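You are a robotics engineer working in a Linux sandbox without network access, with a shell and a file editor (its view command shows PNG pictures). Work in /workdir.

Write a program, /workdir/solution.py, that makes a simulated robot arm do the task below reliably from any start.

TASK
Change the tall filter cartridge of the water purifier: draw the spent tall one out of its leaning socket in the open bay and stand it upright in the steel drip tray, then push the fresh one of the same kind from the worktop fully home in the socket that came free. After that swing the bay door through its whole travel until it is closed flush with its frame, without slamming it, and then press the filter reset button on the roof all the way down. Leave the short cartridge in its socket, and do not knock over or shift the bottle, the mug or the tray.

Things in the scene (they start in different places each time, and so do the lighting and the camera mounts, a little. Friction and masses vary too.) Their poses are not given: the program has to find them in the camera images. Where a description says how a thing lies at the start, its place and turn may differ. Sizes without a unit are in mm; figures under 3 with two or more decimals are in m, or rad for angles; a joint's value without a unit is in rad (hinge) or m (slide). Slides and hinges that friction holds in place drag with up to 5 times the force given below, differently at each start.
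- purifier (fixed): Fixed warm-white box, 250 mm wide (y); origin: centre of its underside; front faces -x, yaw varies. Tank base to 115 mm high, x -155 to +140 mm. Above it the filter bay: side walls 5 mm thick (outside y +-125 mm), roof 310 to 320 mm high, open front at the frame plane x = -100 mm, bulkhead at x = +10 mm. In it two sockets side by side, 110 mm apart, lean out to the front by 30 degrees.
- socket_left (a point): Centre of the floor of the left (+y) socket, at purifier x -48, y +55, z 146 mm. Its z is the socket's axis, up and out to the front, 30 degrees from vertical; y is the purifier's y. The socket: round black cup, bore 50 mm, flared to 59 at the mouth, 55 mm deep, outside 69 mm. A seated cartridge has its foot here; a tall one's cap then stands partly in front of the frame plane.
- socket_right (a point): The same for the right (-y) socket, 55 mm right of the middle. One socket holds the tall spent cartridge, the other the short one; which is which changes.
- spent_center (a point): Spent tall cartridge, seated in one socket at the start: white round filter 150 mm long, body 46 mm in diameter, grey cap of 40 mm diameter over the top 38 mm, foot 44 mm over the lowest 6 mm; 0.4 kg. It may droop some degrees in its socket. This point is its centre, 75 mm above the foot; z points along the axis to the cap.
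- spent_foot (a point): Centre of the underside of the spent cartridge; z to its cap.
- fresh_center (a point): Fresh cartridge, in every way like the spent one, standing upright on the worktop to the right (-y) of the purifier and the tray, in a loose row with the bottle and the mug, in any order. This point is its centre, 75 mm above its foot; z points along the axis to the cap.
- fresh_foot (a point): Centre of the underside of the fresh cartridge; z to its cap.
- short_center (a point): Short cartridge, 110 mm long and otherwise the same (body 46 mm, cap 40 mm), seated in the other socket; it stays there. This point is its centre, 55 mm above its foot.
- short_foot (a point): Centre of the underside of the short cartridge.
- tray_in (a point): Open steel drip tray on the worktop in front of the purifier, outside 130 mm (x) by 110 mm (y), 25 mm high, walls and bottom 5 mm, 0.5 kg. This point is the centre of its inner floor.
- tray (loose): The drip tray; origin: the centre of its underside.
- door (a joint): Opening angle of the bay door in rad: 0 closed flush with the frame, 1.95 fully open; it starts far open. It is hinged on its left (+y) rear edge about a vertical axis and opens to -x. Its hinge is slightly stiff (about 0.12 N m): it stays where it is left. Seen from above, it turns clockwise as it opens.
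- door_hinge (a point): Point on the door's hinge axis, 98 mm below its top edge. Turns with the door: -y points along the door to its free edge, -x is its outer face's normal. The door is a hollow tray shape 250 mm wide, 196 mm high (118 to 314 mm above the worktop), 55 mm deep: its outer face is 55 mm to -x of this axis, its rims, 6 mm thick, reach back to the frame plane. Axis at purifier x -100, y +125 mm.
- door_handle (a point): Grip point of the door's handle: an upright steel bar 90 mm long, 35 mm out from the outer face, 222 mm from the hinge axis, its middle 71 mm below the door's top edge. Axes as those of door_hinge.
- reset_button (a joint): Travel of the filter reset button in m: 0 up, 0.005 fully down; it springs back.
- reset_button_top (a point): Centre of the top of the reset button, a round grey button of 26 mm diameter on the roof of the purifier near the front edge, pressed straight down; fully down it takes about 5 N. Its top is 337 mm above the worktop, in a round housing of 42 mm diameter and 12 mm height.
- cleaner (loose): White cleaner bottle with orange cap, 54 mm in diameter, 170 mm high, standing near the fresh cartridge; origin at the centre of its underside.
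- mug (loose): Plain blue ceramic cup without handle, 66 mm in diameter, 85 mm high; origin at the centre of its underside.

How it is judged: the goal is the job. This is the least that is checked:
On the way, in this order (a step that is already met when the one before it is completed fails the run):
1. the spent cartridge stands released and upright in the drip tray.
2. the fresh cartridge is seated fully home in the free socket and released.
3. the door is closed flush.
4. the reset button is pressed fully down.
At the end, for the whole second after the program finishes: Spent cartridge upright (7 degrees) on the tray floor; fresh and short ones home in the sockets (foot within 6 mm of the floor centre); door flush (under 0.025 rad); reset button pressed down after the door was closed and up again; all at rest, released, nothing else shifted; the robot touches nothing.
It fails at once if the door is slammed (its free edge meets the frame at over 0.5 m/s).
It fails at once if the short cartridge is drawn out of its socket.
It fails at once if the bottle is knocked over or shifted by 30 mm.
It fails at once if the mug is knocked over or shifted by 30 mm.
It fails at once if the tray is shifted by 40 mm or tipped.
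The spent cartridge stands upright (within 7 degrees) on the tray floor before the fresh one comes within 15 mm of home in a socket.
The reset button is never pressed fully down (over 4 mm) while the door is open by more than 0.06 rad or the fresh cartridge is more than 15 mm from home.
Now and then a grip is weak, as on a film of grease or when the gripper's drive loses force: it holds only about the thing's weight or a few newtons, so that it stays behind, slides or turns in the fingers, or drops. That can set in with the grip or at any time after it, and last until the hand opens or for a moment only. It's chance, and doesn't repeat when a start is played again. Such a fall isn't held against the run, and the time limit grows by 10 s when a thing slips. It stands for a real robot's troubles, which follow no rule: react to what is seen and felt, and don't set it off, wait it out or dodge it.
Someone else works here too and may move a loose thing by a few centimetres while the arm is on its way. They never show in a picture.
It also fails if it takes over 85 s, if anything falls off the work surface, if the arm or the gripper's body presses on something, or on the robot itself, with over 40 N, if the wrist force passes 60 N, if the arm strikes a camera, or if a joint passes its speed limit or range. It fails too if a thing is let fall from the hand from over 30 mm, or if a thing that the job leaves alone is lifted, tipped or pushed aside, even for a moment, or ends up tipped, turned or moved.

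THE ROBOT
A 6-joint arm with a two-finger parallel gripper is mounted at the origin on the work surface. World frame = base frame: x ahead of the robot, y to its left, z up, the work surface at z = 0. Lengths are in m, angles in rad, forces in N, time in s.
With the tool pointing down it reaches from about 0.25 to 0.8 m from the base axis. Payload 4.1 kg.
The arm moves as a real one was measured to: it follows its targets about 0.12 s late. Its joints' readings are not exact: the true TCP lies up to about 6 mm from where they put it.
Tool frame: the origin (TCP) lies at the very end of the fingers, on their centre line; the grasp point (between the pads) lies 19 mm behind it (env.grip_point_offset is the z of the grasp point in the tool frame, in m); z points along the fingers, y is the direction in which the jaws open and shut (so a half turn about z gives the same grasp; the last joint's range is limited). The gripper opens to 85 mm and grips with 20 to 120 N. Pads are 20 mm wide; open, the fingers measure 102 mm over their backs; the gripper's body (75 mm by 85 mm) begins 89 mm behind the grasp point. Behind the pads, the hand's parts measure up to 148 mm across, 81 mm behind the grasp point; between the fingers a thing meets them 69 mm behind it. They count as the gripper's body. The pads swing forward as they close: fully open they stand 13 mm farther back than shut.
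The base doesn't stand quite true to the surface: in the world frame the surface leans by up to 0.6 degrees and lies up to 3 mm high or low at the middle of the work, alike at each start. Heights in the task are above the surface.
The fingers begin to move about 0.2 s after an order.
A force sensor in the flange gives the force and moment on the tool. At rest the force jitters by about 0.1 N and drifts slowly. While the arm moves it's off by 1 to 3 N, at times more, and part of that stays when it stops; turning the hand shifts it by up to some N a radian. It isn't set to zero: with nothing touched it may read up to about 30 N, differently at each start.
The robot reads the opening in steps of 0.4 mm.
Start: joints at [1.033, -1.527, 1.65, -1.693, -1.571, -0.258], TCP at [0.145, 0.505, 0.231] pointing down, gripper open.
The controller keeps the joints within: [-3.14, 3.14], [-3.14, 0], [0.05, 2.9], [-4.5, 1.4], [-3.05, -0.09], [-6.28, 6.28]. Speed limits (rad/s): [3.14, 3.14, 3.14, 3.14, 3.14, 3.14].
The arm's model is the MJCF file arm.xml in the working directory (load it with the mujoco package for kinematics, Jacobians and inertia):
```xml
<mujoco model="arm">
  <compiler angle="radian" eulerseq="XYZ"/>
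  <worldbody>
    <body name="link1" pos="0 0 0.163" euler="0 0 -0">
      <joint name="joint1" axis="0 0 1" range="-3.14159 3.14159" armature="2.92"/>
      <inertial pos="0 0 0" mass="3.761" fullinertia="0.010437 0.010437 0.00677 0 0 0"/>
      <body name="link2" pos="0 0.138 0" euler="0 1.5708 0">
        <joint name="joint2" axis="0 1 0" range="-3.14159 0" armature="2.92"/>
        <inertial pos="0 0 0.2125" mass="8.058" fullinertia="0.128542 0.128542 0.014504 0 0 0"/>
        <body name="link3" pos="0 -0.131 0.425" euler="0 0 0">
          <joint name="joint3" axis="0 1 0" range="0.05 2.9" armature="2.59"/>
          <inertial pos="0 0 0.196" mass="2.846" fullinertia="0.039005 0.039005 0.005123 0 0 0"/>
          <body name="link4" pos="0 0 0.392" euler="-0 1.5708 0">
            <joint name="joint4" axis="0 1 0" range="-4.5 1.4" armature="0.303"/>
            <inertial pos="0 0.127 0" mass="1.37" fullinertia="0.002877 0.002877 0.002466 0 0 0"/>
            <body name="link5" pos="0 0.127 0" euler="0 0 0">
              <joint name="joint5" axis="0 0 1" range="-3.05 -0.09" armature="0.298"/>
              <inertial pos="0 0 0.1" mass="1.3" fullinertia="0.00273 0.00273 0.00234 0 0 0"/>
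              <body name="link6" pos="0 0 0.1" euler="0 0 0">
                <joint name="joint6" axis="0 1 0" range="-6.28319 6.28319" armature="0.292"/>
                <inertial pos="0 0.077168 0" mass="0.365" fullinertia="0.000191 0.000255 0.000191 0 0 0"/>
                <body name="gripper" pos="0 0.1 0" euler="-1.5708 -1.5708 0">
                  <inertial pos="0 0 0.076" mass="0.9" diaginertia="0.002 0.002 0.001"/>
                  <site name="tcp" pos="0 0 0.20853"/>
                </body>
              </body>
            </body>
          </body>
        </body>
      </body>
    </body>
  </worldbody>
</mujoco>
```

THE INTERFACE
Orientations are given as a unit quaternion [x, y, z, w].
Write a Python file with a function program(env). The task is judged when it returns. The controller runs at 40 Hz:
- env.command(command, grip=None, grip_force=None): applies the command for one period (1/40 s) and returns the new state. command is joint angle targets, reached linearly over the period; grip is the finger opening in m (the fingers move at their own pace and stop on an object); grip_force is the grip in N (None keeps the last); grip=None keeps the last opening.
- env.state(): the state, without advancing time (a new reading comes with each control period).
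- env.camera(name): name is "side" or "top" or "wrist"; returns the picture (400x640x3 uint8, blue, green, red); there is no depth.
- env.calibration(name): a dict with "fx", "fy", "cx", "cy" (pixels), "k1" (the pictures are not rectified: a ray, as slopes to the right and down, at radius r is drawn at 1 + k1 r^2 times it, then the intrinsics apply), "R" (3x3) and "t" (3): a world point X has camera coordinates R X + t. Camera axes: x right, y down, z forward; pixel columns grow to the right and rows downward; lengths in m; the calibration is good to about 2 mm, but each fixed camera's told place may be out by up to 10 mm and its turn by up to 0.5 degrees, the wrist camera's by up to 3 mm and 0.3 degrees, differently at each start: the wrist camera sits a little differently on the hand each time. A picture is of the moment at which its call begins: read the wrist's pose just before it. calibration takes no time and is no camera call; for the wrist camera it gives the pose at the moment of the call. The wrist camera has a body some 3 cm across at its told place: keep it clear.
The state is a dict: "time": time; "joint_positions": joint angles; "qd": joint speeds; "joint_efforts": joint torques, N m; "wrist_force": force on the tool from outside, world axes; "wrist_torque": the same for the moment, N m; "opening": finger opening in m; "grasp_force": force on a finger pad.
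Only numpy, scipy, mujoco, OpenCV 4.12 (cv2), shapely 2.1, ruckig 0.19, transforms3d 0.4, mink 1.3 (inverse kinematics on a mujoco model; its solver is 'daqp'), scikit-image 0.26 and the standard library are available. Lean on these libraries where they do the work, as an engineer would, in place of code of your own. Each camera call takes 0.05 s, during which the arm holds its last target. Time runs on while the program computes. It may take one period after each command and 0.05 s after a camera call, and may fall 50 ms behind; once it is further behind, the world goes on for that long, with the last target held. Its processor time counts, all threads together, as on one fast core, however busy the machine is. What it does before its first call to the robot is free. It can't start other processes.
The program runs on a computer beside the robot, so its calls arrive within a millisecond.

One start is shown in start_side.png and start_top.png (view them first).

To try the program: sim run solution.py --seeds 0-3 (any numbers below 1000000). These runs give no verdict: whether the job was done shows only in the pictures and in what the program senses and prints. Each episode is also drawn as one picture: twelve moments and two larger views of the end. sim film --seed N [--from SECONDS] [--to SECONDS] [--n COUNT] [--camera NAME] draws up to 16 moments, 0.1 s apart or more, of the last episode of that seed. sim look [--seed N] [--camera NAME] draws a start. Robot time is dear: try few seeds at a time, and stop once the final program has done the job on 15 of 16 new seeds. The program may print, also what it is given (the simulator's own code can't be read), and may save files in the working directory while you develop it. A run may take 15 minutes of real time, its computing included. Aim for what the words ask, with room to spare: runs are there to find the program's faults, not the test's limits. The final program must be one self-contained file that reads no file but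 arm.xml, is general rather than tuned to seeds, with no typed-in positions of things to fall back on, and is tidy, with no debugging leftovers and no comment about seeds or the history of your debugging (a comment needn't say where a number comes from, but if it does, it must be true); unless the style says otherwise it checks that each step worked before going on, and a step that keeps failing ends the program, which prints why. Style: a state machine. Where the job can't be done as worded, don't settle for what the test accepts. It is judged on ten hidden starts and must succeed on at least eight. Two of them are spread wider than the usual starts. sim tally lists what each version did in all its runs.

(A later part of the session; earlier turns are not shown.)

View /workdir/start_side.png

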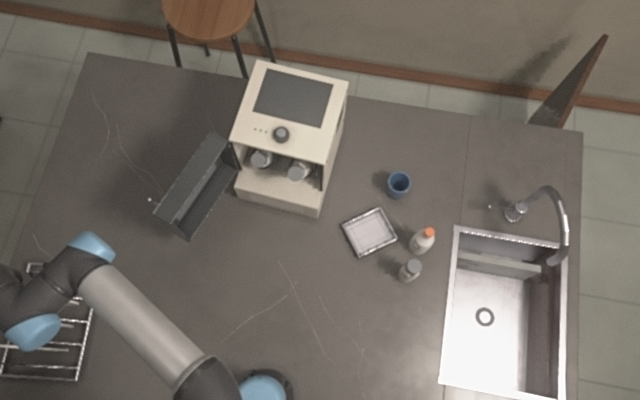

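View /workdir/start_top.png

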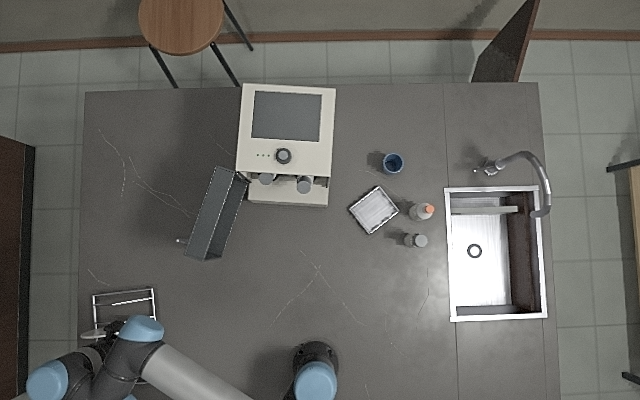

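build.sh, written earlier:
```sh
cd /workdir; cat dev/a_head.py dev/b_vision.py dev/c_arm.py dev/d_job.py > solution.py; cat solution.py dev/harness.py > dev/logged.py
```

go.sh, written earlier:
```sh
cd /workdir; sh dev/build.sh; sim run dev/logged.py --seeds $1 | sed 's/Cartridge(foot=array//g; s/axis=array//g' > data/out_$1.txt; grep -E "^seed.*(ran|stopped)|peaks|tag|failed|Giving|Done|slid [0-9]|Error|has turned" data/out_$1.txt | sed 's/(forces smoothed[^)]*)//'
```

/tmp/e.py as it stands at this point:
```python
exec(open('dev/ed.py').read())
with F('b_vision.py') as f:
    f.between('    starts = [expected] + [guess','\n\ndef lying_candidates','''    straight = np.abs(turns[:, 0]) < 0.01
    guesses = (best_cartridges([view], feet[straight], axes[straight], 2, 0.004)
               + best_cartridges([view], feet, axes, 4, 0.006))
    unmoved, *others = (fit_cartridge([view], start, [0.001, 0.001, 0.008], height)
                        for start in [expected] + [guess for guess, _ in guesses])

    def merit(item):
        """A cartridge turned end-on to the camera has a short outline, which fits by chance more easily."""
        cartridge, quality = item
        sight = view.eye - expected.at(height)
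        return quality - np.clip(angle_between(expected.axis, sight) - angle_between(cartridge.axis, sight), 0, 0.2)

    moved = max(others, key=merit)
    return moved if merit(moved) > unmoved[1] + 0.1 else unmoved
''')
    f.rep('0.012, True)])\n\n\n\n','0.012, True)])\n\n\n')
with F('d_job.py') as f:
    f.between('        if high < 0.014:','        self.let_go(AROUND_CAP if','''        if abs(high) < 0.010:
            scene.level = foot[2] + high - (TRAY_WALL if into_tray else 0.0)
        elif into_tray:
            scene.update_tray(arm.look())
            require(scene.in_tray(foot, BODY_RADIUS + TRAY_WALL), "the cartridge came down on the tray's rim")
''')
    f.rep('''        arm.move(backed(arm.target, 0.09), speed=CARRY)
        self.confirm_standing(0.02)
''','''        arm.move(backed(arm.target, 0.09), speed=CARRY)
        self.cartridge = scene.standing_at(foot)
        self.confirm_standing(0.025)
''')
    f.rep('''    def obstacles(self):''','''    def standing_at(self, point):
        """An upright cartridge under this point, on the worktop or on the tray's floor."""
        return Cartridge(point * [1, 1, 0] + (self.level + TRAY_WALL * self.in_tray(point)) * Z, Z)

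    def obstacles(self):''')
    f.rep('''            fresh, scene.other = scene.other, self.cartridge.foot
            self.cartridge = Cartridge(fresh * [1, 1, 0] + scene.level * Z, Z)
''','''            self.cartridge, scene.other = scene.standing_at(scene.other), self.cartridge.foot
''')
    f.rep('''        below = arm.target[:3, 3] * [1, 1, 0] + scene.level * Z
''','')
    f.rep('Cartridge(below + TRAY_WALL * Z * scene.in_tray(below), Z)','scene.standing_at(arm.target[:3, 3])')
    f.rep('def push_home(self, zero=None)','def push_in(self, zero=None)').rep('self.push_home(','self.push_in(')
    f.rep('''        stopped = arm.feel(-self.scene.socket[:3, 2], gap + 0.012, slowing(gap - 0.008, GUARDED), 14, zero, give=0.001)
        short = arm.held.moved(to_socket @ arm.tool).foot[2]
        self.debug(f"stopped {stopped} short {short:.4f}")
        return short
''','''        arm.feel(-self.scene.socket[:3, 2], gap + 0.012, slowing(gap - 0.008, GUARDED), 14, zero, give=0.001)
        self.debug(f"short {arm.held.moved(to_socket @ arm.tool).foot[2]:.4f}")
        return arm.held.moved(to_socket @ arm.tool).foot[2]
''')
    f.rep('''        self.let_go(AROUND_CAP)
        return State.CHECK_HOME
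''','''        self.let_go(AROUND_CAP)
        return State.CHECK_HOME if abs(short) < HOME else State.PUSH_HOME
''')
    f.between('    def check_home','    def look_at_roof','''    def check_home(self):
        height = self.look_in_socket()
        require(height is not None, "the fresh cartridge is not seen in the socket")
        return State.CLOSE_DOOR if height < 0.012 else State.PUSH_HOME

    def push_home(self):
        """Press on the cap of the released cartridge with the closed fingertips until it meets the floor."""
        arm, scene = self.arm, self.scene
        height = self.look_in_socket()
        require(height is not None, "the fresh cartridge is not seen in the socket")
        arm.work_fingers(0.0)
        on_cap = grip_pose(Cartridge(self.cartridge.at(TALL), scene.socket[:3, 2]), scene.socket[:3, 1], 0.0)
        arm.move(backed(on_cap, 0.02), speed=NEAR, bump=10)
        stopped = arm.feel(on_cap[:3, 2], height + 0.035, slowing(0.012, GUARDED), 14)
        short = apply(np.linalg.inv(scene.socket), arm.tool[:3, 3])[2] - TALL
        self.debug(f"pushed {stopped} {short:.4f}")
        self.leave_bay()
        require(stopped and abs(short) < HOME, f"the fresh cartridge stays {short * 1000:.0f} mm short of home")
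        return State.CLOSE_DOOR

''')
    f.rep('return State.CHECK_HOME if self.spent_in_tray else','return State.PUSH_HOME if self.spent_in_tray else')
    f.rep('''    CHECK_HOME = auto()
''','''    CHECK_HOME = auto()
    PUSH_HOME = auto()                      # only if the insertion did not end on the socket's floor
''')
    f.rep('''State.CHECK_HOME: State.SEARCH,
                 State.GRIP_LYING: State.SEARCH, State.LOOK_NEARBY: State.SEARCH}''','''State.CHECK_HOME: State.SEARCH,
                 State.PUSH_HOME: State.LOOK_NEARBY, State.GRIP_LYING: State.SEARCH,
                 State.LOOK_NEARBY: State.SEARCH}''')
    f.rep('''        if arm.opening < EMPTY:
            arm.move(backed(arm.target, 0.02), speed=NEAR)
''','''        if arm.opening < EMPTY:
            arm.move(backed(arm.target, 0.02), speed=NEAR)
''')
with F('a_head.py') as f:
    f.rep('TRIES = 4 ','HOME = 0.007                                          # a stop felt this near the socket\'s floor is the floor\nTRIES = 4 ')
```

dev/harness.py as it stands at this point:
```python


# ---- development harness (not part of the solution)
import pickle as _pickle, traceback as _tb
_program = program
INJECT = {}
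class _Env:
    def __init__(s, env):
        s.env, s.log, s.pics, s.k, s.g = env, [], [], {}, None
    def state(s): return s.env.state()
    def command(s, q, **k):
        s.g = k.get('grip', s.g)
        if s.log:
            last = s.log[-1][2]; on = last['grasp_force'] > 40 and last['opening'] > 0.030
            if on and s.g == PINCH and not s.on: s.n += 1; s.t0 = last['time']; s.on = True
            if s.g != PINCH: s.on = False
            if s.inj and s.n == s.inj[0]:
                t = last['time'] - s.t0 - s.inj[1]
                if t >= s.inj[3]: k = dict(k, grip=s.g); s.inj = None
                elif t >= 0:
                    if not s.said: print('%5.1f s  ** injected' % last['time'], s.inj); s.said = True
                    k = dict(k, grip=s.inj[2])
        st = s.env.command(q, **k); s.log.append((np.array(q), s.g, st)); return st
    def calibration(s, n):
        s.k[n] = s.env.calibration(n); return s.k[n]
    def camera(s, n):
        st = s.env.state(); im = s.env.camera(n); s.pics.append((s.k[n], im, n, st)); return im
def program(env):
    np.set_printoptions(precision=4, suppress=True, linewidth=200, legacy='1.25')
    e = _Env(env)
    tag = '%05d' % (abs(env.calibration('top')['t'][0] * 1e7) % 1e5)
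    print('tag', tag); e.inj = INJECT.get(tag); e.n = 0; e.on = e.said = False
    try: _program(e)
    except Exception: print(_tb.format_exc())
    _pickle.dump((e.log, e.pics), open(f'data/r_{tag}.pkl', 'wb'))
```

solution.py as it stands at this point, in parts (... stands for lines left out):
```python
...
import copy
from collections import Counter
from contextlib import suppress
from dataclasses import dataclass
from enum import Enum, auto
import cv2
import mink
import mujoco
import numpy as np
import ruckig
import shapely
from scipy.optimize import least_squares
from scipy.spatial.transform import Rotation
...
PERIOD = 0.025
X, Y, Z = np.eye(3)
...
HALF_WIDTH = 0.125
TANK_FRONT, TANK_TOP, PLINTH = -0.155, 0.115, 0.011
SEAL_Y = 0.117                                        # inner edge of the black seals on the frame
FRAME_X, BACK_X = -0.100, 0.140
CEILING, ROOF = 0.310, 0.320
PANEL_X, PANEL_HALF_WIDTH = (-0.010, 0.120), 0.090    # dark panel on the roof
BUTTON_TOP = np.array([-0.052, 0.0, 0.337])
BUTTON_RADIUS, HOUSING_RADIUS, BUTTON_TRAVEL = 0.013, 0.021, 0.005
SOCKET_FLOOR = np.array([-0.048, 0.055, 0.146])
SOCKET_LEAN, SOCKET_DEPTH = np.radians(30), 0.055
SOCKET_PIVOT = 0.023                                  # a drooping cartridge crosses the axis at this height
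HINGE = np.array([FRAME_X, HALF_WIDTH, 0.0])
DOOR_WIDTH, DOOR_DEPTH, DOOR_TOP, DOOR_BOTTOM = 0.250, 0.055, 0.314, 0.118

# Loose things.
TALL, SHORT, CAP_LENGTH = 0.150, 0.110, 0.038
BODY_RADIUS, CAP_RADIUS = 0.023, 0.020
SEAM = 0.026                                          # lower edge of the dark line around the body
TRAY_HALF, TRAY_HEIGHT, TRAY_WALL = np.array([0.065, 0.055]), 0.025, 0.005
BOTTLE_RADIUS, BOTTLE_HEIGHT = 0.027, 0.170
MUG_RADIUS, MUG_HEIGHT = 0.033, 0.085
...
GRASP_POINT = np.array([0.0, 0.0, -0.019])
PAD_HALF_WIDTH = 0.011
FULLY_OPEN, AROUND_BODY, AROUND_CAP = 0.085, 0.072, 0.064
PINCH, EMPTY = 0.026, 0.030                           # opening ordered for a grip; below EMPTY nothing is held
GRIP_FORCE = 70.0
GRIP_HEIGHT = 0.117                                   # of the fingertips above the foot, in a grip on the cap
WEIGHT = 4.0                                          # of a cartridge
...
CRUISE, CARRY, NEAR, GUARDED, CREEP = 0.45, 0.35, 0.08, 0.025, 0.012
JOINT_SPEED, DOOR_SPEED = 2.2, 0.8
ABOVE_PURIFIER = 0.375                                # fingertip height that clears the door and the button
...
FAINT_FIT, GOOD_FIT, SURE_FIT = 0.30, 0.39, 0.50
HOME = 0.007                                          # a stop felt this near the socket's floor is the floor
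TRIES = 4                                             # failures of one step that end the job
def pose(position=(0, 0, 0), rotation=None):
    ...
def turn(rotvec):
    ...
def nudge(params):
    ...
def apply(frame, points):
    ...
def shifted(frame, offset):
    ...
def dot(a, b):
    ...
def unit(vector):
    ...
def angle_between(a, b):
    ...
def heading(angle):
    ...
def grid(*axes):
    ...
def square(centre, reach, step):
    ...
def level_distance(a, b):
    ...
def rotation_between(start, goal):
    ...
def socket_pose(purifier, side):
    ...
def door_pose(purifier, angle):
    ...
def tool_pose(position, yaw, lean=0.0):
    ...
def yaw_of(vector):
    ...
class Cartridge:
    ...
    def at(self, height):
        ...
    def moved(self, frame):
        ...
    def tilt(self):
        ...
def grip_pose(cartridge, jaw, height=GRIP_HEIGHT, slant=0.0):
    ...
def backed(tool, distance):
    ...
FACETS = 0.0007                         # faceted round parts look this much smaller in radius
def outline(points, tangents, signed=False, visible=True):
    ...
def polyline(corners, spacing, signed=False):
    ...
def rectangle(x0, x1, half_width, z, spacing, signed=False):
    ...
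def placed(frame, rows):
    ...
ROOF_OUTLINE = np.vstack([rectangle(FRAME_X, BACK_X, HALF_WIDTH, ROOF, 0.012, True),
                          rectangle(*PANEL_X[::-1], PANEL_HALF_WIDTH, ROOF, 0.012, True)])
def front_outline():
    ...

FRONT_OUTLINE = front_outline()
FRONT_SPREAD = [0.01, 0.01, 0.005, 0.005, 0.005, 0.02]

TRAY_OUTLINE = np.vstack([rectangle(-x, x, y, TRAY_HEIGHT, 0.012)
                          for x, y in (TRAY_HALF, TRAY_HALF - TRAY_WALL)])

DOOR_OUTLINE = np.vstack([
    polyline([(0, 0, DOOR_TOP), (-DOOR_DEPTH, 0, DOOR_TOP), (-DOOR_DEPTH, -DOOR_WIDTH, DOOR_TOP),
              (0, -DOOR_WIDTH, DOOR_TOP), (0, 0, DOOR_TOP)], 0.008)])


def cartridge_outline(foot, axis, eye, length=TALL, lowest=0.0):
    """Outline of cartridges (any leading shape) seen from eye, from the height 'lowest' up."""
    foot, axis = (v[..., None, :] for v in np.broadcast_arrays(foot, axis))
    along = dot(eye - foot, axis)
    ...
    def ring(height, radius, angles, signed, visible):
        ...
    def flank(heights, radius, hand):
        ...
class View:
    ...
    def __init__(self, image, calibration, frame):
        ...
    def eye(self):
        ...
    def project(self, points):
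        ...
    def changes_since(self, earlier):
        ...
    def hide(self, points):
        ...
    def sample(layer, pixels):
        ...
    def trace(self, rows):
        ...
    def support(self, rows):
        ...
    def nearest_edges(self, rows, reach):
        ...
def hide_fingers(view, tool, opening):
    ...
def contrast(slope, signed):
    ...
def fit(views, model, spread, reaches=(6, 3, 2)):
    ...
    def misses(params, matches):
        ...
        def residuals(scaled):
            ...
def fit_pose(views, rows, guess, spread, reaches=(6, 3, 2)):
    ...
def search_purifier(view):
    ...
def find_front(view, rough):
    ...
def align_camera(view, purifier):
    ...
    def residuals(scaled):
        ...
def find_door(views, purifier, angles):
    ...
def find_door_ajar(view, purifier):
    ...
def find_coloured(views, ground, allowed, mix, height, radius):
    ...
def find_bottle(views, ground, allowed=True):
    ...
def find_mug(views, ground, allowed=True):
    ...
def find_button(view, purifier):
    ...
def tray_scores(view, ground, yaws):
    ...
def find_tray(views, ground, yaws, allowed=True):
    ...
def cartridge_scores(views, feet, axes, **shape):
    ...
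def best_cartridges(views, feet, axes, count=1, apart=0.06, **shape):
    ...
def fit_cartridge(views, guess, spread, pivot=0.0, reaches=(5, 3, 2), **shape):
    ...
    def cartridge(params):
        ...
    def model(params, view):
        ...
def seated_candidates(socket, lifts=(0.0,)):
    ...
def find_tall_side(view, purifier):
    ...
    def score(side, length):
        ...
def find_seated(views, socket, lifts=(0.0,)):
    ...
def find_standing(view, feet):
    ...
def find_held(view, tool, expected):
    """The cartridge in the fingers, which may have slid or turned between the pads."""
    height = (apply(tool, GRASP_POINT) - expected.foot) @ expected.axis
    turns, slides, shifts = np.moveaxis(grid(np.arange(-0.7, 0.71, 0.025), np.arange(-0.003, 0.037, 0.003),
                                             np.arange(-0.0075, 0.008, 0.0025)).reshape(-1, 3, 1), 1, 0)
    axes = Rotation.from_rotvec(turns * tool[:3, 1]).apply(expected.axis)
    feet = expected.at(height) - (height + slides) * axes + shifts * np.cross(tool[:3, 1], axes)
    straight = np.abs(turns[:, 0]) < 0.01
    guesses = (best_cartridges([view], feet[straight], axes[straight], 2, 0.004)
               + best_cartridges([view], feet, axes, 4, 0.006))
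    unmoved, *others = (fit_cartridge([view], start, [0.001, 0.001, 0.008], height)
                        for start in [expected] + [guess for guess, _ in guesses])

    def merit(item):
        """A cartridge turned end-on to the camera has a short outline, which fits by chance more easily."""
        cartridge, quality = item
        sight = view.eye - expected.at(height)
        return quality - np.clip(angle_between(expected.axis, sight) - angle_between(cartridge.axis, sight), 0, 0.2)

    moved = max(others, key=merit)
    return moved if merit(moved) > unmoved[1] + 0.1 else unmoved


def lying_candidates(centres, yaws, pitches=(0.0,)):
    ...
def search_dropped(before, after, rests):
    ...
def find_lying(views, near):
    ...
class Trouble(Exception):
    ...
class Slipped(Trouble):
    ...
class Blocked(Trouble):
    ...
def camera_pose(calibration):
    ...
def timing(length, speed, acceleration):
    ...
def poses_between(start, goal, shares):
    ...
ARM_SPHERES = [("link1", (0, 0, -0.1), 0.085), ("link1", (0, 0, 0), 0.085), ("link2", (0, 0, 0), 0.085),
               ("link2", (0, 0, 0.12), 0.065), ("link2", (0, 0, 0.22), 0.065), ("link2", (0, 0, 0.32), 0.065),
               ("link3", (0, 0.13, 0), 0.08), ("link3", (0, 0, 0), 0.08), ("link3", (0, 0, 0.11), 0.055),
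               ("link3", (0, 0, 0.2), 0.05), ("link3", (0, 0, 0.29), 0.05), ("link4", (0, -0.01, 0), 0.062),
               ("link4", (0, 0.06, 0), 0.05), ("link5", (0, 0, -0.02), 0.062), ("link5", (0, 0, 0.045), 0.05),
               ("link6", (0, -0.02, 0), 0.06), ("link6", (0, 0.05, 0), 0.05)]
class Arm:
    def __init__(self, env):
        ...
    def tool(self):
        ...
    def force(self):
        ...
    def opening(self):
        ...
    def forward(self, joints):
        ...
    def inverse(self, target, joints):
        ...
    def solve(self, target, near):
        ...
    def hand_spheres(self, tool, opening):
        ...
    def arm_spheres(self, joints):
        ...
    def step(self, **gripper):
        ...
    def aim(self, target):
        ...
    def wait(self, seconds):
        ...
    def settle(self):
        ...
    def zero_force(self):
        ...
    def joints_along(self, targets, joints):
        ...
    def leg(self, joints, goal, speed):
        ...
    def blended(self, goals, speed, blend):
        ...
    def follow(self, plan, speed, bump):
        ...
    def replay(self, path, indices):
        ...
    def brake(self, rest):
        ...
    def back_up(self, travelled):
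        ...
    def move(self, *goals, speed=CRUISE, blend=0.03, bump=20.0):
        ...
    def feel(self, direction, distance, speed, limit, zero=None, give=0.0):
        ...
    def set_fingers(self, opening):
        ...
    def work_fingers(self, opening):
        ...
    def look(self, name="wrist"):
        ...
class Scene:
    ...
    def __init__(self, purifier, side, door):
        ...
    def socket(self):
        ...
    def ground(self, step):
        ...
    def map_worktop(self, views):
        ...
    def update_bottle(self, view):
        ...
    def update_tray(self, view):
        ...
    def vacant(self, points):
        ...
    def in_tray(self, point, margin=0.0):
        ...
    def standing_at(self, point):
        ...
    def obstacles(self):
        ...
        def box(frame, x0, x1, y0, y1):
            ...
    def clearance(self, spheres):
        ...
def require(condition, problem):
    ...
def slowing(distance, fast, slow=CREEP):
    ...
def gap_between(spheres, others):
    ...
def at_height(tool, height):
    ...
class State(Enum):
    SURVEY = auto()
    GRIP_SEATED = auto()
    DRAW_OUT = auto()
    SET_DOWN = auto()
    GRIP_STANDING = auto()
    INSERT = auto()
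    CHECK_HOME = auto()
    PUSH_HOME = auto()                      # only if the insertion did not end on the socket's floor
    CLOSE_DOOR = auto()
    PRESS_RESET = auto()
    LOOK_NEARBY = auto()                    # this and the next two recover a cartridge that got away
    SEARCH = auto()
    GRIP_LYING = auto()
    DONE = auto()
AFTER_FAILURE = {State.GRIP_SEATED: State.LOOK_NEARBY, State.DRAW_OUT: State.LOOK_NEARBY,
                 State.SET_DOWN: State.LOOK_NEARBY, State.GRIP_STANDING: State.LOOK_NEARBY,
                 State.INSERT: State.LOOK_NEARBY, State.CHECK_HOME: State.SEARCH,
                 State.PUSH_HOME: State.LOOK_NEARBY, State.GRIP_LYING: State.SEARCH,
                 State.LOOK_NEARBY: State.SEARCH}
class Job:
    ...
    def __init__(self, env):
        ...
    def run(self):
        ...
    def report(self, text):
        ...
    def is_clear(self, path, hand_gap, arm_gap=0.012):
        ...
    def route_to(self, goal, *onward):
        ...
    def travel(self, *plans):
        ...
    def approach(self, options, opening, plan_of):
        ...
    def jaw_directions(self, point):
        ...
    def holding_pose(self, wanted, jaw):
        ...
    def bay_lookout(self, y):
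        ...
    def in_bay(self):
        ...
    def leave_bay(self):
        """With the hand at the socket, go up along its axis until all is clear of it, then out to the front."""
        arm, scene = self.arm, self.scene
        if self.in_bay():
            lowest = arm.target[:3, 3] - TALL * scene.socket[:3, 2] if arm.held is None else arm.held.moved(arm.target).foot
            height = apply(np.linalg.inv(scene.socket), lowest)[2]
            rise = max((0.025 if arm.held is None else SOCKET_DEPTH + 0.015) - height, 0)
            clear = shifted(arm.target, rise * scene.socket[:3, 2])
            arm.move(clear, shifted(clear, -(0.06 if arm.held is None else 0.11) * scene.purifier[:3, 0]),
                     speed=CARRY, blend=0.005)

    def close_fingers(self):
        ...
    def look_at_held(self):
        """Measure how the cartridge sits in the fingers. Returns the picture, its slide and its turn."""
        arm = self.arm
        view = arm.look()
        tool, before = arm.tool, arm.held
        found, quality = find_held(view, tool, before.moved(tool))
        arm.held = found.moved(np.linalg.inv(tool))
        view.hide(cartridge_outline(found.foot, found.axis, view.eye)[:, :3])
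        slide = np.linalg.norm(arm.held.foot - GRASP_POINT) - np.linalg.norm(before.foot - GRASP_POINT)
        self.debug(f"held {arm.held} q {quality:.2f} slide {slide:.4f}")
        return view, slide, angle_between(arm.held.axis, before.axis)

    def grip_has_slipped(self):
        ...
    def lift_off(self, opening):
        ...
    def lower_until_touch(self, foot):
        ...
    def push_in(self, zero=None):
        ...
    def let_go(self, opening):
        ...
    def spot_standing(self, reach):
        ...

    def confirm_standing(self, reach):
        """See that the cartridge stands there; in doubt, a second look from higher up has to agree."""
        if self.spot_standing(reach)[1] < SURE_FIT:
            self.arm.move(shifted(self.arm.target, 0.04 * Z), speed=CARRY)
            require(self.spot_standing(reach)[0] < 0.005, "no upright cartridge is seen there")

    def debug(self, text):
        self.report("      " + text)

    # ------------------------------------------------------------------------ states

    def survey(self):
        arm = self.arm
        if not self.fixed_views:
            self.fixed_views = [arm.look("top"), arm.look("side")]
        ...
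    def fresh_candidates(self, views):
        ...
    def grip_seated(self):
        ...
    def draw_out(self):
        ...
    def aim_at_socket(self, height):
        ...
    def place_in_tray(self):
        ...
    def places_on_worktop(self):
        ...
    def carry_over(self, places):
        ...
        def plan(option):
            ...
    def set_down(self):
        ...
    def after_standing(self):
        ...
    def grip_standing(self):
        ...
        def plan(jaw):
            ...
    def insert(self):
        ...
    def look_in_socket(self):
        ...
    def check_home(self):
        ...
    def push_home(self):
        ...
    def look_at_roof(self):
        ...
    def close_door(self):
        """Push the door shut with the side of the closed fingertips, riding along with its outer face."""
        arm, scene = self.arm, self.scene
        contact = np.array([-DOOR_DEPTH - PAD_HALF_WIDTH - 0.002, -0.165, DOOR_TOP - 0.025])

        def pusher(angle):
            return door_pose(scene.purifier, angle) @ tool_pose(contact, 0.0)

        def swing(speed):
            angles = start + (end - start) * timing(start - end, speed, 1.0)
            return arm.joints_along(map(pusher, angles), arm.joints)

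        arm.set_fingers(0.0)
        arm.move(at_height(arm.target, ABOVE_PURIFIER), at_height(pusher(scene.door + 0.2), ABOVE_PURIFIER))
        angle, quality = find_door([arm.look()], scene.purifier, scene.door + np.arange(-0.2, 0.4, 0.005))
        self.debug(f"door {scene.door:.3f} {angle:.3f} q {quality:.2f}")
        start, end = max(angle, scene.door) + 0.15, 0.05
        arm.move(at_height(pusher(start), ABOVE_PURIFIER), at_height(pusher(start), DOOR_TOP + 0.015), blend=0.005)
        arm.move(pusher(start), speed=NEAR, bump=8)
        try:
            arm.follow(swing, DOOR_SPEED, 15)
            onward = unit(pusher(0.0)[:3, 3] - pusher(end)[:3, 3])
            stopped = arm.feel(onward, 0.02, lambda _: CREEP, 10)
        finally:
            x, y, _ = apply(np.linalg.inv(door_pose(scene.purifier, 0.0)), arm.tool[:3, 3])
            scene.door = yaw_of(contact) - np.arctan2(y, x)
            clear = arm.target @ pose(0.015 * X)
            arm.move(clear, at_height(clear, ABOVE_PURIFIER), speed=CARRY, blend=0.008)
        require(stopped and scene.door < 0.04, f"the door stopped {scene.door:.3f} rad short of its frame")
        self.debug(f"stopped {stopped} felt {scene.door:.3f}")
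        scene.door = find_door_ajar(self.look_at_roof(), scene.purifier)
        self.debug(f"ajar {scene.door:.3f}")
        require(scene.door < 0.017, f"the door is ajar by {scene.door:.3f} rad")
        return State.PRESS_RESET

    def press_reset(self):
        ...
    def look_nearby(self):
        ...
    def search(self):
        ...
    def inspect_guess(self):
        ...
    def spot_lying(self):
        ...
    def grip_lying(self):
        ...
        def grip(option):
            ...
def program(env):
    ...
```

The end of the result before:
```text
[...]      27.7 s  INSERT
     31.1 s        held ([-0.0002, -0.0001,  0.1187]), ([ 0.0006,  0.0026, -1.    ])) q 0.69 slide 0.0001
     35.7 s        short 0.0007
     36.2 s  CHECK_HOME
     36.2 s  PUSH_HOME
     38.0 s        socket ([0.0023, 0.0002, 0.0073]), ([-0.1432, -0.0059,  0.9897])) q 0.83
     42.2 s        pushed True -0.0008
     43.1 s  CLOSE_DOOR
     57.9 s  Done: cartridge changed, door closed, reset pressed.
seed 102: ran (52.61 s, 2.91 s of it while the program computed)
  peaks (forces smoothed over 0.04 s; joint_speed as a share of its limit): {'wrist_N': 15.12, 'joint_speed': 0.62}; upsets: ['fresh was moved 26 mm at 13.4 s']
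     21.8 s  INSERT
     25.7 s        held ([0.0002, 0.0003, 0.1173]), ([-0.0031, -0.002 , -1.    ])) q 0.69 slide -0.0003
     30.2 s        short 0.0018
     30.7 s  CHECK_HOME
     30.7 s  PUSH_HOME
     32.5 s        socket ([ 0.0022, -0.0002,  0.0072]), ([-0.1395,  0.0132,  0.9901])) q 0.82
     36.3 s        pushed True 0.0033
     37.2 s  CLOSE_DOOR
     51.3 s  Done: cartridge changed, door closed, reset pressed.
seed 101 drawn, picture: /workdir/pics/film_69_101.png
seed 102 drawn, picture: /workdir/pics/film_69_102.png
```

```bash
cd /workdir && cat > /tmp/e.py <<'E'
exec(open('dev/ed.py').read())
with F('d_job.py') as f:
    f.rep('''    def debug(self, text):
        self.report("      " + text)

''','')
    f.rep("found, quality = find_held(view, tool, before.moved(tool))","found = find_held(view, tool, before.moved(tool))")
    f.rep('f"held {arm.held} q {quality:.2f} slide','f"held {arm.held} slide')
    f.rep("angle, quality = find_door([arm.look()]","angle, _ = find_door([arm.look()]").rep('{angle:.3f} q {quality:.2f}','{angle:.3f} q {_:.2f}')
    f.rep('''            lowest = arm.target[:3, 3] - TALL * scene.socket[:3, 2] if arm.held is None else arm.held.moved(arm.target).foot
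            height = apply(np.linalg.inv(scene.socket), lowest)[2]
            rise = max((0.025 if arm.held is None else SOCKET_DEPTH + 0.015) - height, 0)
            clear = shifted(arm.target, rise * scene.socket[:3, 2])
            arm.move(clear, shifted(clear, -(0.06 if arm.held is None else 0.11) * scene.purifier[:3, 0]),
                     speed=CARRY, blend=0.005)
''','''            tool = np.linalg.inv(scene.socket) @ arm.target
            if arm.held is None:
                rise, out = TALL + 0.025 - tool[2, 3], 0.06
            else:
                rise, out = SOCKET_DEPTH + 0.015 - arm.held.moved(tool).foot[2], 0.11
            clear = shifted(arm.target, max(rise, 0) * scene.socket[:3, 2])
            arm.move(clear, shifted(clear, -out * scene.purifier[:3, 0]), speed=CARRY, blend=0.005)
''')
with F('b_vision.py') as f:
    f.rep("return moved if merit(moved) > unmoved[1] + 0.1 else unmoved","return moved[0] if merit(moved) > merit(unmoved) + 0.1 else unmoved[0]")
    f.rep('''DOOR_OUTLINE = np.vstack([
    polyline([(0, 0, DOOR_TOP), (-DOOR_DEPTH, 0, DOOR_TOP), (-DOOR_DEPTH, -DOOR_WIDTH, DOOR_TOP),
              (0, -DOOR_WIDTH, DOOR_TOP), (0, 0, DOOR_TOP)], 0.008)])''','''DOOR_OUTLINE = polyline([(0, 0, DOOR_TOP), (-DOOR_DEPTH, 0, DOOR_TOP), (-DOOR_DEPTH, -DOOR_WIDTH, DOOR_TOP),
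                         (0, -DOOR_WIDTH, DOOR_TOP), (0, 0, DOOR_TOP)], 0.008)''')
with F('harness.py') as f:
    f.rep("_program = program\n","_program = program\nJob.debug = lambda self, text: self.report('      ' + text)\n")
open('dev/build.sh','w').write('''cd /workdir; cat dev/a_head.py dev/b_vision.py dev/c_arm.py dev/d_job.py > /tmp/all.py; grep -v "self.debug(" /tmp/all.py > solution.py; cat /tmp/all.py dev/harness.py > dev/logged.py
''')
E
python /tmp/e.py; sh dev/build.sh; awk 'length>120{print FILENAME": "FNR": "length}' solution.py; wc -l solution.py
python - <<'E'
import ast,re,collections
s=open('/workdir/solution.py').read(); t=ast.parse(s)
words=collections.Counter(re.findall(r'\w+',s))
names=set()
for n in ast.walk(t):
    if isinstance(n,(ast.FunctionDef,ast.ClassDef)): names.add(n.name)
    if isinstance(n,ast.Name) and isinstance(n.ctx,ast.Store): names.add(n.id)
    if isinstance(n,ast.Attribute) and isinstance(n.ctx,ast.Store): names.add(n.attr)
    if isinstance(n,ast.alias): names.add(n.asname or n.name)
print([n for n in names if words[n]<2])
for f in ast.walk(t):
    if isinstance(f,ast.FunctionDef):
        st={n.id for n in ast.walk(f) if isinstance(n,ast.Name) and isinstance(n.ctx,ast.Store)}|{a.arg for a in f.args.args}
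        ld={n.id for n in ast.walk(f) if isinstance(n,ast.Name) and isinstance(n.ctx,ast.Load)}
        if st-ld-{'_','self'}: print(f.name,st-ld)
E
sh dev/go.sh 110-115
```

```text
1576 solution.py
['max_velocity', 'push_home', 'max_jerk', 'insert', 'look_nearby', 'press_reset', 'DOOR_BOTTOM', 'grip_lying', 'draw_out', 'program', 'grip_standing', 'search', 'close_door', 'max_acceleration', 'set_down', 'target_position', 'survey', 'check_home', 'grip_seated']
seed 110: ran (47.6 s, 2.7 s of it while the program computed)
  peaks : {'wrist_N': 15.42, 'joint_speed': 0.63}
    tag 74043
     46.3 s  Done: cartridge changed, door closed, reset pressed.
seed 111: ran (48.13 s, 2.67 s of it while the program computed)
  peaks : {'wrist_N': 15.05, 'joint_speed': 0.63}
    tag 20567
     46.8 s  Done: cartridge changed, door closed, reset pressed.
seed 112: ran (48.22 s, 2.74 s of it while the program computed)
  peaks : {'wrist_N': 16.0, 'joint_speed': 0.64}
    tag 16835
     46.9 s  Done: cartridge changed, door closed, reset pressed.
seed 113: ran (48.5 s, 2.85 s of it while the program computed)
  peaks : {'wrist_N': 14.89, 'joint_speed': 0.64}
    tag 13542
     47.2 s  Done: cartridge changed, door closed, reset pressed.
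seed 114: ran (47.72 s, 2.74 s of it while the program computed)
  peaks : {'wrist_N': 14.94, 'joint_speed': 0.63}
    tag 42919
     46.4 s  Done: cartridge changed, door closed, reset pressed.
seed 115: ran (47.0 s, 2.7 s of it while the program computed)
  peaks : {'wrist_N': 16.15, 'joint_speed': 0.63}
    tag 41632
     45.7 s  Done: cartridge changed, door closed, reset pressed.
```

```bash
cd /workdir && grep -E "purifier|seated|short|touch|socket|door |ajar|button|felt" data/out_110-115.txt | cut -c12-170 | sort -s -k1,1 | sed 's/^ *//' | sort -s -k1,1; grep standing data/out_110-115.txt | awk '{print $NF}' | sort -n | head -5 | tr '\n' ' '
```

```text
Done: cartridge changed, door closed, reset pressed.
Done: cartridge changed, door closed, reset pressed.
Done: cartridge changed, door closed, reset pressed.
Done: cartridge changed, door closed, reset pressed.
Done: cartridge changed, door closed, reset pressed.
Done: cartridge changed, door closed, reset pressed.
ajar -0.000
ajar 0.002
ajar 0.004
ajar -0.000
ajar 0.004
ajar -0.002
button [-0.0524  0.0001  0.337 ] q 0.64
button [-0.0565 -0.0014  0.3369] q 0.63
button [-0.0557 -0.0014  0.3369] q 0.60
button [-0.0563 -0.0001  0.3369] q 0.62
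button [-0.0571  0.0002  0.3369] q 0.62
button [-0.0578  0.0008  0.3369] q 0.67
door 1.672 1.642 q 0.50
door 1.824 1.802 q 0.59
door 1.858 1.825 q 0.40
door 1.774 1.805 q 0.69
door 1.595 1.580 q 0.61
door 1.641 1.673 q 0.56
purifier [0.7177 0.0652 0.0002] q 0.91 side -1 0.65 door 1.67 0.97 tray [ 0.4202 -0.0594] fresh [ 0.3817 -0.3828  0.0002]
purifier [ 0.6906  0.0335 -0.0011] q 0.81 side 1 0.74 door 1.82 0.91 tray [ 0.4831 -0.1969] fresh [ 0.4786 -0.3985 -0.0011]
purifier [ 0.6891  0.0989 -0.0017] q 0.83 side -1 0.71 door 1.86 0.94 tray [ 0.4799 -0.1976] fresh [ 0.6611 -0.2611 -0.0017]
purifier [ 0.6848  0.032  -0.0037] q 0.81 side 1 0.57 door 1.77 0.81 tray [ 0.5306 -0.2349] fresh [ 0.6568 -0.296  -0.0037]
purifier [ 0.7119  0.0299 -0.0025] q 0.82 side 1 0.66 door 1.59 0.94 tray [ 0.4013 -0.2188] fresh [ 0.5119 -0.4261 -0.0025]
purifier [ 0.7106  0.0719 -0.0055] q 0.80 side 1 0.86 door 1.64 0.95 tray [ 0.4456 -0.1193] fresh [ 0.4026 -0.3161 -0.0055]
seated ([0.0002, 0.0001, 0.0007]), ([-0.0107, -0.0094,  0.9999])) q 0.58
seated ([ 0.0025, -0.0001,  0.0032]), ([-0.1302, -0.0004,  0.9915])) q 0.60
seated ([0.0012, 0.0002, 0.0011]), ([-0.0547, -0.0036,  0.9985])) q 0.48
seated ([ 0.0025, -0.0002,  0.0031]), ([-0.1307,  0.0038,  0.9914])) q 0.73
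seated ([ 0.0025, -0.0001,  0.0028]), ([-0.125 ,  0.0049,  0.9921])) q 0.58
seated ([0.001 , 0.    , 0.0013]), ([-0.05  , -0.0026,  0.9987])) q 0.58
short 0.0037
short 0.0018
short 0.0019
short 0.0024
short 0.0049
short 0.0028
socket ([-0.0003,  0.0002,  0.0009]), ([ 0.013 , -0.0087,  0.9999])) q 0.70
socket ([0.0025, 0.0003, 0.0032]), ([-0.1267, -0.0139,  0.9918])) q 0.83
socket ([0.0026, 0.0003, 0.0032]), ([-0.1334, -0.0138,  0.991 ])) q 0.68
socket ([0.0025, 0.0001, 0.0035]), ([-0.1327, -0.0067,  0.9911])) q 0.74
socket ([ 0.0025, -0.    ,  0.003 ]), ([-0.1242, -0.0023,  0.9922])) q 0.66
socket ([0.0025, 0.    , 0.0031]), ([-0.124 , -0.0041,  0.9923])) q 0.83
stopped True felt -0.009
stopped True felt 0.001
stopped True felt -0.008
stopped True felt -0.013
stopped True felt 0.010
stopped True felt -0.003
touch 0.0036
touch 0.0029 stroke 0.0045
touch 0.0045
touch 0.0016 stroke 0.0050
touch 0.0052
touch 0.0017 stroke 0.0046
touch 0.0062
touch 0.0038 stroke 0.0046
touch 0.0031
touch 0.0032 stroke 0.0044
touch 0.0064
touch 0.0058 stroke 0.0048
0.52 0.57 0.58 0.58 0.59
```

```bash
cd /workdir && sed -i 's/DOOR_WIDTH, DOOR_DEPTH, DOOR_TOP, DOOR_BOTTOM = 0.250, 0.055, 0.314, 0.118/DOOR_WIDTH, DOOR_DEPTH, DOOR_TOP = 0.250, 0.055, 0.314/' dev/a_head.py && sh dev/build.sh && grep -n -i -E "debug|seed|open\(" solution.py; sed -n '/^class State/,/^    def places_on_worktop/p' solution.py | head -330
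```

```text
738:        seeds = [np.array([yaw_of(wrist) - 0.3, -1.5, 1.9, -2.0, -1.57, roll]) for roll in np.arange(-3, 3.1)]
739:        seed = min(seeds, key=lambda q: np.linalg.norm(rotation_between(self.forward(q), target)))
740:        joints = self.inverse(target, seed)
class State(Enum):
    SURVEY = auto()
    GRIP_SEATED = auto()
    DRAW_OUT = auto()
    SET_DOWN = auto()
    GRIP_STANDING = auto()
    INSERT = auto()
    CHECK_HOME = auto()
    PUSH_HOME = auto()                      # only if the insertion did not end on the socket's floor
    CLOSE_DOOR = auto()
    PRESS_RESET = auto()
    LOOK_NEARBY = auto()                    # this and the next two recover a cartridge that got away
    SEARCH = auto()
    GRIP_LYING = auto()
    DONE = auto()


# Where to go on when a step has failed with the hand empty. Otherwise the step is tried again.
AFTER_FAILURE = {State.GRIP_SEATED: State.LOOK_NEARBY, State.DRAW_OUT: State.LOOK_NEARBY,
                 State.SET_DOWN: State.LOOK_NEARBY, State.GRIP_STANDING: State.LOOK_NEARBY,
                 State.INSERT: State.LOOK_NEARBY, State.CHECK_HOME: State.SEARCH,
                 State.PUSH_HOME: State.LOOK_NEARBY, State.GRIP_LYING: State.SEARCH,
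                 State.LOOK_NEARBY: State.SEARCH}


class Job:
    """Each state is the method of the same name: it returns the next state, or raises Trouble."""

    def __init__(self, env):
        self.arm = Arm(env)
        self.parked = at_height(self.arm.target, ABOVE_PURIFIER)
        self.scene = None
        self.fixed_views = []               # the fixed cameras' pictures of the start
        self.front_view = None              # the wrist camera's picture of the open bay
        self.spent_in_tray = False          # until then the spent cartridge is handled, then the fresh one
        self.cartridge = None               # the one being handled, where it last rested
        self.free_force = None              # force reading just before the last grip

    def run(self):
        state, failures = State.SURVEY, Counter()
        while state is not State.DONE:
            self.report(state.name)
            try:
                state = getattr(self, state.name.lower())()
            except Trouble as trouble:
                failures[state] += 1
                self.report(f"{state.name} failed: {trouble}")
                if failures[state] >= TRIES:
                    self.report(f"Giving up: {state.name} failed {TRIES} times, last because {trouble}.")
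                    return
                if self.arm.held is None:
                    state = AFTER_FAILURE.get(state, state)
                elif state not in (State.DRAW_OUT, State.INSERT):
                    state = State.SET_DOWN
        self.report("Done: cartridge changed, door closed, reset pressed.")

    def report(self, text):
        print(f"{self.arm.state['time']:5.1f} s  {text}")

    # ------------------------------------------------------------------------ moves

    def is_clear(self, path, hand_gap, arm_gap=0.012):
        """Whether, at all these joints, the robot keeps these gaps to things, and clear of itself and the worktop."""
        arm = self.arm
        links = np.array([arm.arm_spheres(joints) for joints in path])
        hands = np.array([arm.hand_spheres(arm.forward(joints), arm.opening) for joints in path])
        outer = np.concatenate([links[:, 11:], hands[:, :4]], 1)
        return ((outer[..., 2] - outer[..., 3]).min() > self.scene.level + 0.015
                and gap_between(np.concatenate([links[:, 11:], hands], 1), links[:, :6]) > 0.005
                and gap_between(hands, links[:, 8:12]) > 0.005
                and self.scene.clearance(links[:, 3:].reshape(-1, 4)) > arm_gap
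                and self.scene.clearance(hands.reshape(-1, 4)) > hand_gap)

    def route_to(self, goal, *onward):
        """The lowest way to goal, up, across and down, that keeps clear of things; None if there is none.

        onward: the poses that the hand will go through afterwards, which have to be possible too.
        """
        arm, start = self.arm, self.arm.target
        corner = apply(self.scene.purifier, (TANK_FRONT - 0.09, -HALF_WIDTH - 0.09, 0.0))
        lowest = max(start[2, 3], goal[2, 3])
        try:
            end = arm.solve(goal, arm.joints)
            if not self.is_clear(arm.joints_along(onward, end), 0.0):
                return None
            for height in lowest + np.array([0.0, 0.025, 0.05, 0.08, 0.12, 0.16, 0.21, 0.27]):
                up, over = at_height(start, height), at_height(goal, height)
                rise = arm.joints_along(poses_between(start, up, (0.5, 1.0)), arm.joints)
                sink = arm.joints_along(poses_between(goal, over, (0.5, 1.0)), end)
                if not self.is_clear(sink, 0.0):
                    return None
                before, after = (level_distance(tool[:3, 3], corner) for tool in (up, over))
                between = rise[-1] + (sink[-1] - rise[-1]) * before / (before + after)
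                for stops in ([], [pose([*corner[:2], height], arm.forward(between)[:3, :3])]):
                    across = [rise[-1], *(arm.inverse(stop, between) for stop in stops), sink[-1]]
                    path = np.vstack([np.linspace(a, b, 2 + int(np.abs(b - a).max() / 0.08))
                                      for a, b in zip(across, across[1:])])
                    if self.is_clear(path, 0.025):
                        return [up, *across[1:], goal]
        except Trouble:
            pass
        return None

    def travel(self, *plans):
        """Each plan is a goal and the poses after it. Go to the first goal that works, and return its index."""
        for index, plan in enumerate(plans):
            route = self.route_to(*plan)
            if route is not None:
                self.arm.move(*route, speed=CRUISE if self.arm.held is None else CARRY, blend=0.025)
                return index
        raise Blocked(f"there is no clear way to {plans[0][0][:3, 3].round(3)}")

    def approach(self, options, opening, plan_of):
        """Travel by the plan of the first option that leaves the hand room at its second pose; return the option."""
        plans = [plan_of(option) for option in options]
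        gaps = [self.scene.clearance(self.arm.hand_spheres(plan[1], opening)) for plan in plans]
        order = [i for i in sorted(range(len(plans)), key=lambda i: -min(gaps[i], 0.035)) if gaps[i] > 0.002]
        if not order:
            raise Blocked("there is no room for the hand")
        return options[order[self.travel(*(plans[i] for i in order))]]

    def jaw_directions(self, point):
        """Level directions for the jaws at this point, first those that keep the camera towards the base."""
        return heading(yaw_of(point) + np.pi / 2 + np.radians(sorted(range(-165, 180, 15), key=abs)))

    def holding_pose(self, wanted, jaw):
        """The tool pose that brings the held cartridge to the wanted one."""
        return grip_pose(wanted, jaw) @ np.linalg.inv(grip_pose(self.arm.held, Y))

    def bay_lookout(self, y):
        return self.scene.purifier @ tool_pose((-0.22, y, 0.29), 0.0, np.radians(40))

    def in_bay(self):
        x, y, z = apply(np.linalg.inv(self.scene.purifier), self.arm.target[:3, 3])
        return -0.19 < x < FRAME_X + 0.03 and abs(y) < 0.1 and 0.2 < z < 0.35

    def leave_bay(self):
        """With the hand at the socket, go up along its axis until all is clear of it, then out to the front."""
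        arm, scene = self.arm, self.scene
        if self.in_bay():
            tool = np.linalg.inv(scene.socket) @ arm.target
            if arm.held is None:
                rise, out = TALL + 0.025 - tool[2, 3], 0.06
            else:
                rise, out = SOCKET_DEPTH + 0.015 - arm.held.moved(tool).foot[2], 0.11
            clear = shifted(arm.target, max(rise, 0) * scene.socket[:3, 2])
            arm.move(clear, shifted(clear, -out * scene.purifier[:3, 0]), speed=CARRY, blend=0.005)

    def close_fingers(self):
        arm = self.arm
        self.free_force = arm.zero_force()
        arm.work_fingers(PINCH)
        require(EMPTY < arm.opening < 2 * BODY_RADIUS + 0.004, "the fingers did not close on the cartridge")
        require(arm.state["grasp_force"] > 0.4 * GRIP_FORCE, "the grip has no force")
        arm.held = self.cartridge.moved(np.linalg.inv(arm.tool))

    def look_at_held(self):
        """Measure how the cartridge sits in the fingers. Returns the picture, its slide and its turn."""
        arm = self.arm
        view = arm.look()
        tool, before = arm.tool, arm.held
        found = find_held(view, tool, before.moved(tool))
        arm.held = found.moved(np.linalg.inv(tool))
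        view.hide(cartridge_outline(found.foot, found.axis, view.eye)[:, :3])
        slide = np.linalg.norm(arm.held.foot - GRASP_POINT) - np.linalg.norm(before.foot - GRASP_POINT)
        return view, slide, angle_between(arm.held.axis, before.axis)

    def grip_has_slipped(self):
        _, slide, turned = self.look_at_held()
        slipped = slide > 0.008 or turned > 0.12 or self.arm.state["grasp_force"] < 0.4 * GRIP_FORCE
        if slipped:
            self.report(f"the cartridge slid {slide * 1000:.0f} mm and turned {np.degrees(turned):.0f} degrees")
        return slipped

    def lift_off(self, opening):
        """Lift the cartridge a little and see that it comes along; if not, put it back and open to 'opening'."""
        arm = self.arm
        arm.move(shifted(arm.target, 0.02 * Z), speed=NEAR)
        if self.grip_has_slipped():
            gap = arm.held.moved(arm.target).at(TALL / 2)[2] - self.cartridge.at(TALL / 2)[2]
            arm.feel(-Z, gap + 0.003, lambda _: GUARDED, WEIGHT + 1)
            arm.work_fingers(opening)
            raise Slipped("the grip was weak, so the cartridge was put back")

    def lower_until_touch(self, foot):
        """Lower the held cartridge to stand at this point; returns how much higher than that it stopped."""
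        arm = self.arm
        gap = arm.held.moved(arm.target).foot[2] - foot[2]
        touched = arm.feel(-Z, gap + 0.02, slowing(gap - 0.010, GUARDED), WEIGHT + 1)
        require(touched, "the cartridge did not touch down")
        return arm.held.moved(arm.tool).foot[2] - foot[2]

    def push_in(self, zero=None):
        """Push the held cartridge down the socket; returns how far short of the floor it stopped."""
        arm, to_socket = self.arm, np.linalg.inv(self.scene.socket)
        gap = arm.held.moved(to_socket @ arm.target).foot[2]
        arm.feel(-self.scene.socket[:3, 2], gap + 0.012, slowing(gap - 0.008, GUARDED), 14, zero, give=0.001)
        return arm.held.moved(to_socket @ arm.tool).foot[2]

    def let_go(self, opening):
        self.cartridge = self.arm.held.moved(self.arm.tool)
        self.arm.work_fingers(opening)

    def spot_standing(self, reach):
        """Find the upright cartridge again with the wrist camera; returns how far off it was, and the fit's quality."""
        view, last = self.arm.look(), self.cartridge
        self.scene.update_bottle(view)
        found, quality = find_standing(view, self.scene.vacant(square(last.foot, reach, 0.002).reshape(-1, 3)))
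        require(quality > GOOD_FIT, "no upright cartridge is seen there")
        self.cartridge = Cartridge(found.foot, Z)
        if not self.spent_in_tray and self.scene.in_tray(found.foot, -0.02):
            view.hide(cartridge_outline(found.foot, Z, view.eye)[:, :3])
            self.scene.update_tray(view)
        return level_distance(found.foot, last.foot), quality

    def confirm_standing(self, reach):
        """See that the cartridge stands there; in doubt, a second look from higher up has to agree."""
        if self.spot_standing(reach)[1] < SURE_FIT:
            self.arm.move(shifted(self.arm.target, 0.04 * Z), speed=CARRY)
            require(self.spot_standing(reach)[0] < 0.005, "no upright cartridge is seen there")

    # ------------------------------------------------------------------------ states

    def survey(self):
        arm = self.arm
        if not self.fixed_views:
            self.fixed_views = [arm.look("top"), arm.look("side")]
        top = self.fixed_views[0]
        rough, quality = fit_pose([top], ROOF_OUTLINE, search_purifier(top), [0.01, 0.01] + [0.001] * 3 + [0.05])
        require(quality > GOOD_FIT, "the purifier was not found")
        self.scene = Scene(rough, 0, None)
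        lookout = self.bay_lookout(0.0)
        arm.set_fingers(0.0)
        arm.move(at_height(arm.target, ABOVE_PURIFIER), at_height(lookout, ABOVE_PURIFIER), lookout)
        self.front_view = arm.look()
        purifier, quality = find_front(self.front_view, rough)
        require(quality > GOOD_FIT, "the purifier's front was not recognised")
        side, lead = find_tall_side(self.front_view, purifier)
        require(lead > 0.2, "it is not clear which cartridge is the tall one")
        for view in self.fixed_views:
            align_camera(view, purifier)
        door, door_quality = find_door(self.fixed_views, purifier, np.arange(1.0, 2.0, 0.01))
        require(door_quality > GOOD_FIT, "the door was not found")
        self.scene = Scene(purifier, side, door)
        self.scene.map_worktop(self.fixed_views)
        self.scene.other = self.fresh_candidates(self.fixed_views)[0].foot
        self.cartridge, _ = find_seated([self.front_view], self.scene.socket)
        return State.GRIP_SEATED

    def fresh_candidates(self, views):
        """Upright cartridges to the right of the purifier, outside the tray, the likeliest first."""
        ground, local = self.scene.ground(0.004)
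        feet = ground[(local[..., 1] < -HALF_WIDTH - 0.025) & ~self.scene.in_tray(ground, -0.015)]
        return [cartridge for cartridge, _ in best_cartridges(views, self.scene.vacant(feet), Z, 3)]

    def grip_seated(self):
        arm, scene = self.arm, self.scene
        jaw = scene.purifier[:3, 1]
        arm.set_fingers(AROUND_CAP)
        arm.move(backed(grip_pose(self.cartridge, jaw), 0.065))
        view = arm.look()
        scene.purifier, _ = fit_pose([view, self.front_view], FRONT_OUTLINE, scene.purifier, FRONT_SPREAD)
        self.cartridge, quality = find_seated([view], scene.socket)
        require(quality > FAINT_FIT, "the cartridge is not seen in its socket")
        grip = grip_pose(self.cartridge, jaw)
        arm.move(backed(grip, 0.045), grip, speed=NEAR, blend=0.005, bump=10)
        self.close_fingers()
        return State.DRAW_OUT

    def draw_out(self):
        arm, scene = self.arm, self.scene
        held = arm.held.moved(arm.target)
        distance = SOCKET_DEPTH + 0.022 - held.moved(np.linalg.inv(scene.socket)).foot[2]
        zero = self.free_force - WEIGHT * Z
        stuck = arm.feel(held.axis, distance, slowing(distance, 0.06, 0.02), 30, zero, give=0.001)
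        require(not stuck, "the cartridge sticks in its socket")
        if self.grip_has_slipped():
            foot = arm.held.moved(np.linalg.inv(scene.socket) @ arm.target).foot
            if foot[2] > SOCKET_DEPTH:
                self.aim_at_socket(max(foot[2], SOCKET_DEPTH + 0.01))
            if self.push_in(zero) < 0.02:
                self.let_go(AROUND_CAP)
                raise Slipped("the grip was weak, so the cartridge was put back")
        return State.SET_DOWN

    def aim_at_socket(self, height):
        socket = self.scene.socket
        self.arm.move(self.holding_pose(Cartridge(apply(socket, height * Z), socket[:3, 2]), socket[:3, 1]),
                      speed=NEAR, bump=10)

    def place_in_tray(self):
        """The middle of the tray's floor, or as near to it as the swing of the door allows."""
        scene = self.scene
        away = (scene.tray[:3, 3] - apply(scene.purifier, HINGE)) * [1, 1, 0]
        lacking = np.hypot(DOOR_WIDTH, DOOR_DEPTH) + BODY_RADIUS + 0.015 - np.linalg.norm(away)
        return apply(scene.tray, TRAY_WALL * Z) + np.clip(lacking, 0, 0.02) * unit(away)

    def places_on_worktop(self):
```

```bash
cd /workdir && sed -i 's/        seeds = \[np.array/        starts = [np.array/; s/seed = min(seeds,/start = min(starts,/; s/self.inverse(target, seed)/self.inverse(target, start)/' dev/c_arm.py && sh dev/build.sh && grep -c -i seed solution.py; awk 'length>120' solution.py; cat > dev/fin.sh <<'E'
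cd /workdir; sim run solution.py --seeds $1 > data/fin_$1.txt; grep -vE "s  [A-Z_]+$|printed:" data/fin_$1.txt | sed 's/(forces smoothed[^)]*)//'
E
sh dev/fin.sh 200-207
```

```text
0
seed 200: ran (49.05 s, 3.02 s of it while the program computed)
  peaks : {'wrist_N': 14.5, 'joint_speed': 0.63}
     47.8 s  Done: cartridge changed, door closed, reset pressed.
seed 201: ran (48.15 s, 2.88 s of it while the program computed)
  peaks : {'wrist_N': 15.52, 'joint_speed': 0.63}
     46.9 s  Done: cartridge changed, door closed, reset pressed.
seed 202: ran (48.21 s, 2.81 s of it while the program computed)
  peaks : {'wrist_N': 14.78, 'joint_speed': 0.63}
     46.9 s  Done: cartridge changed, door closed, reset pressed.
seed 203: ran (46.83 s, 2.83 s of it while the program computed)
  peaks : {'wrist_N': 14.46, 'joint_speed': 0.63}; upsets: ['fresh was moved 23 mm at 14.6 s']
     45.5 s  Done: cartridge changed, door closed, reset pressed.
seed 204: ran (47.62 s, 2.59 s of it while the program computed)
  peaks : {'wrist_N': 15.2, 'joint_speed': 0.63}
     46.3 s  Done: cartridge changed, door closed, reset pressed.
seed 205: ran (48.04 s, 2.79 s of it while the program computed)
  peaks : {'wrist_N': 13.74, 'joint_speed': 0.64}; upsets: ['fresh was moved 21 mm at 17.6 s']
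     46.7 s  Done: cartridge changed, door closed, reset pressed.
seed 206: ran (49.26 s, 2.81 s of it while the program computed)
  peaks : {'wrist_N': 14.91, 'joint_speed': 0.63}; upsets: ['fresh was moved 22 mm at 18.7 s']
     48.0 s  Done: cartridge changed, door closed, reset pressed.
seed 207: ran (47.67 s, 2.77 s of it while the program computed)
  peaks : {'wrist_N': 15.14, 'joint_speed': 0.64}; upsets: ['fresh was moved 16 mm at 17.7 s']
     46.4 s  Done: cartridge changed, door closed, reset pressed.
seed 200 drawn, picture: /workdir/pics/film_83_200.png
seed 201 drawn, picture: /workdir/pics/film_83_201.png
seed 202 drawn, picture: /workdir/pics/film_83_202.png
seed 203 drawn, picture: /workdir/pics/film_83_203.png
seed 204 drawn, picture: /workdir/pics/film_83_204.png
seed 205 drawn, picture: /workdir/pics/film_83_205.png
seed 206 drawn, picture: /workdir/pics/film_83_206.png
seed 207 drawn, picture: /workdir/pics/film_83_207.png
8 run
```

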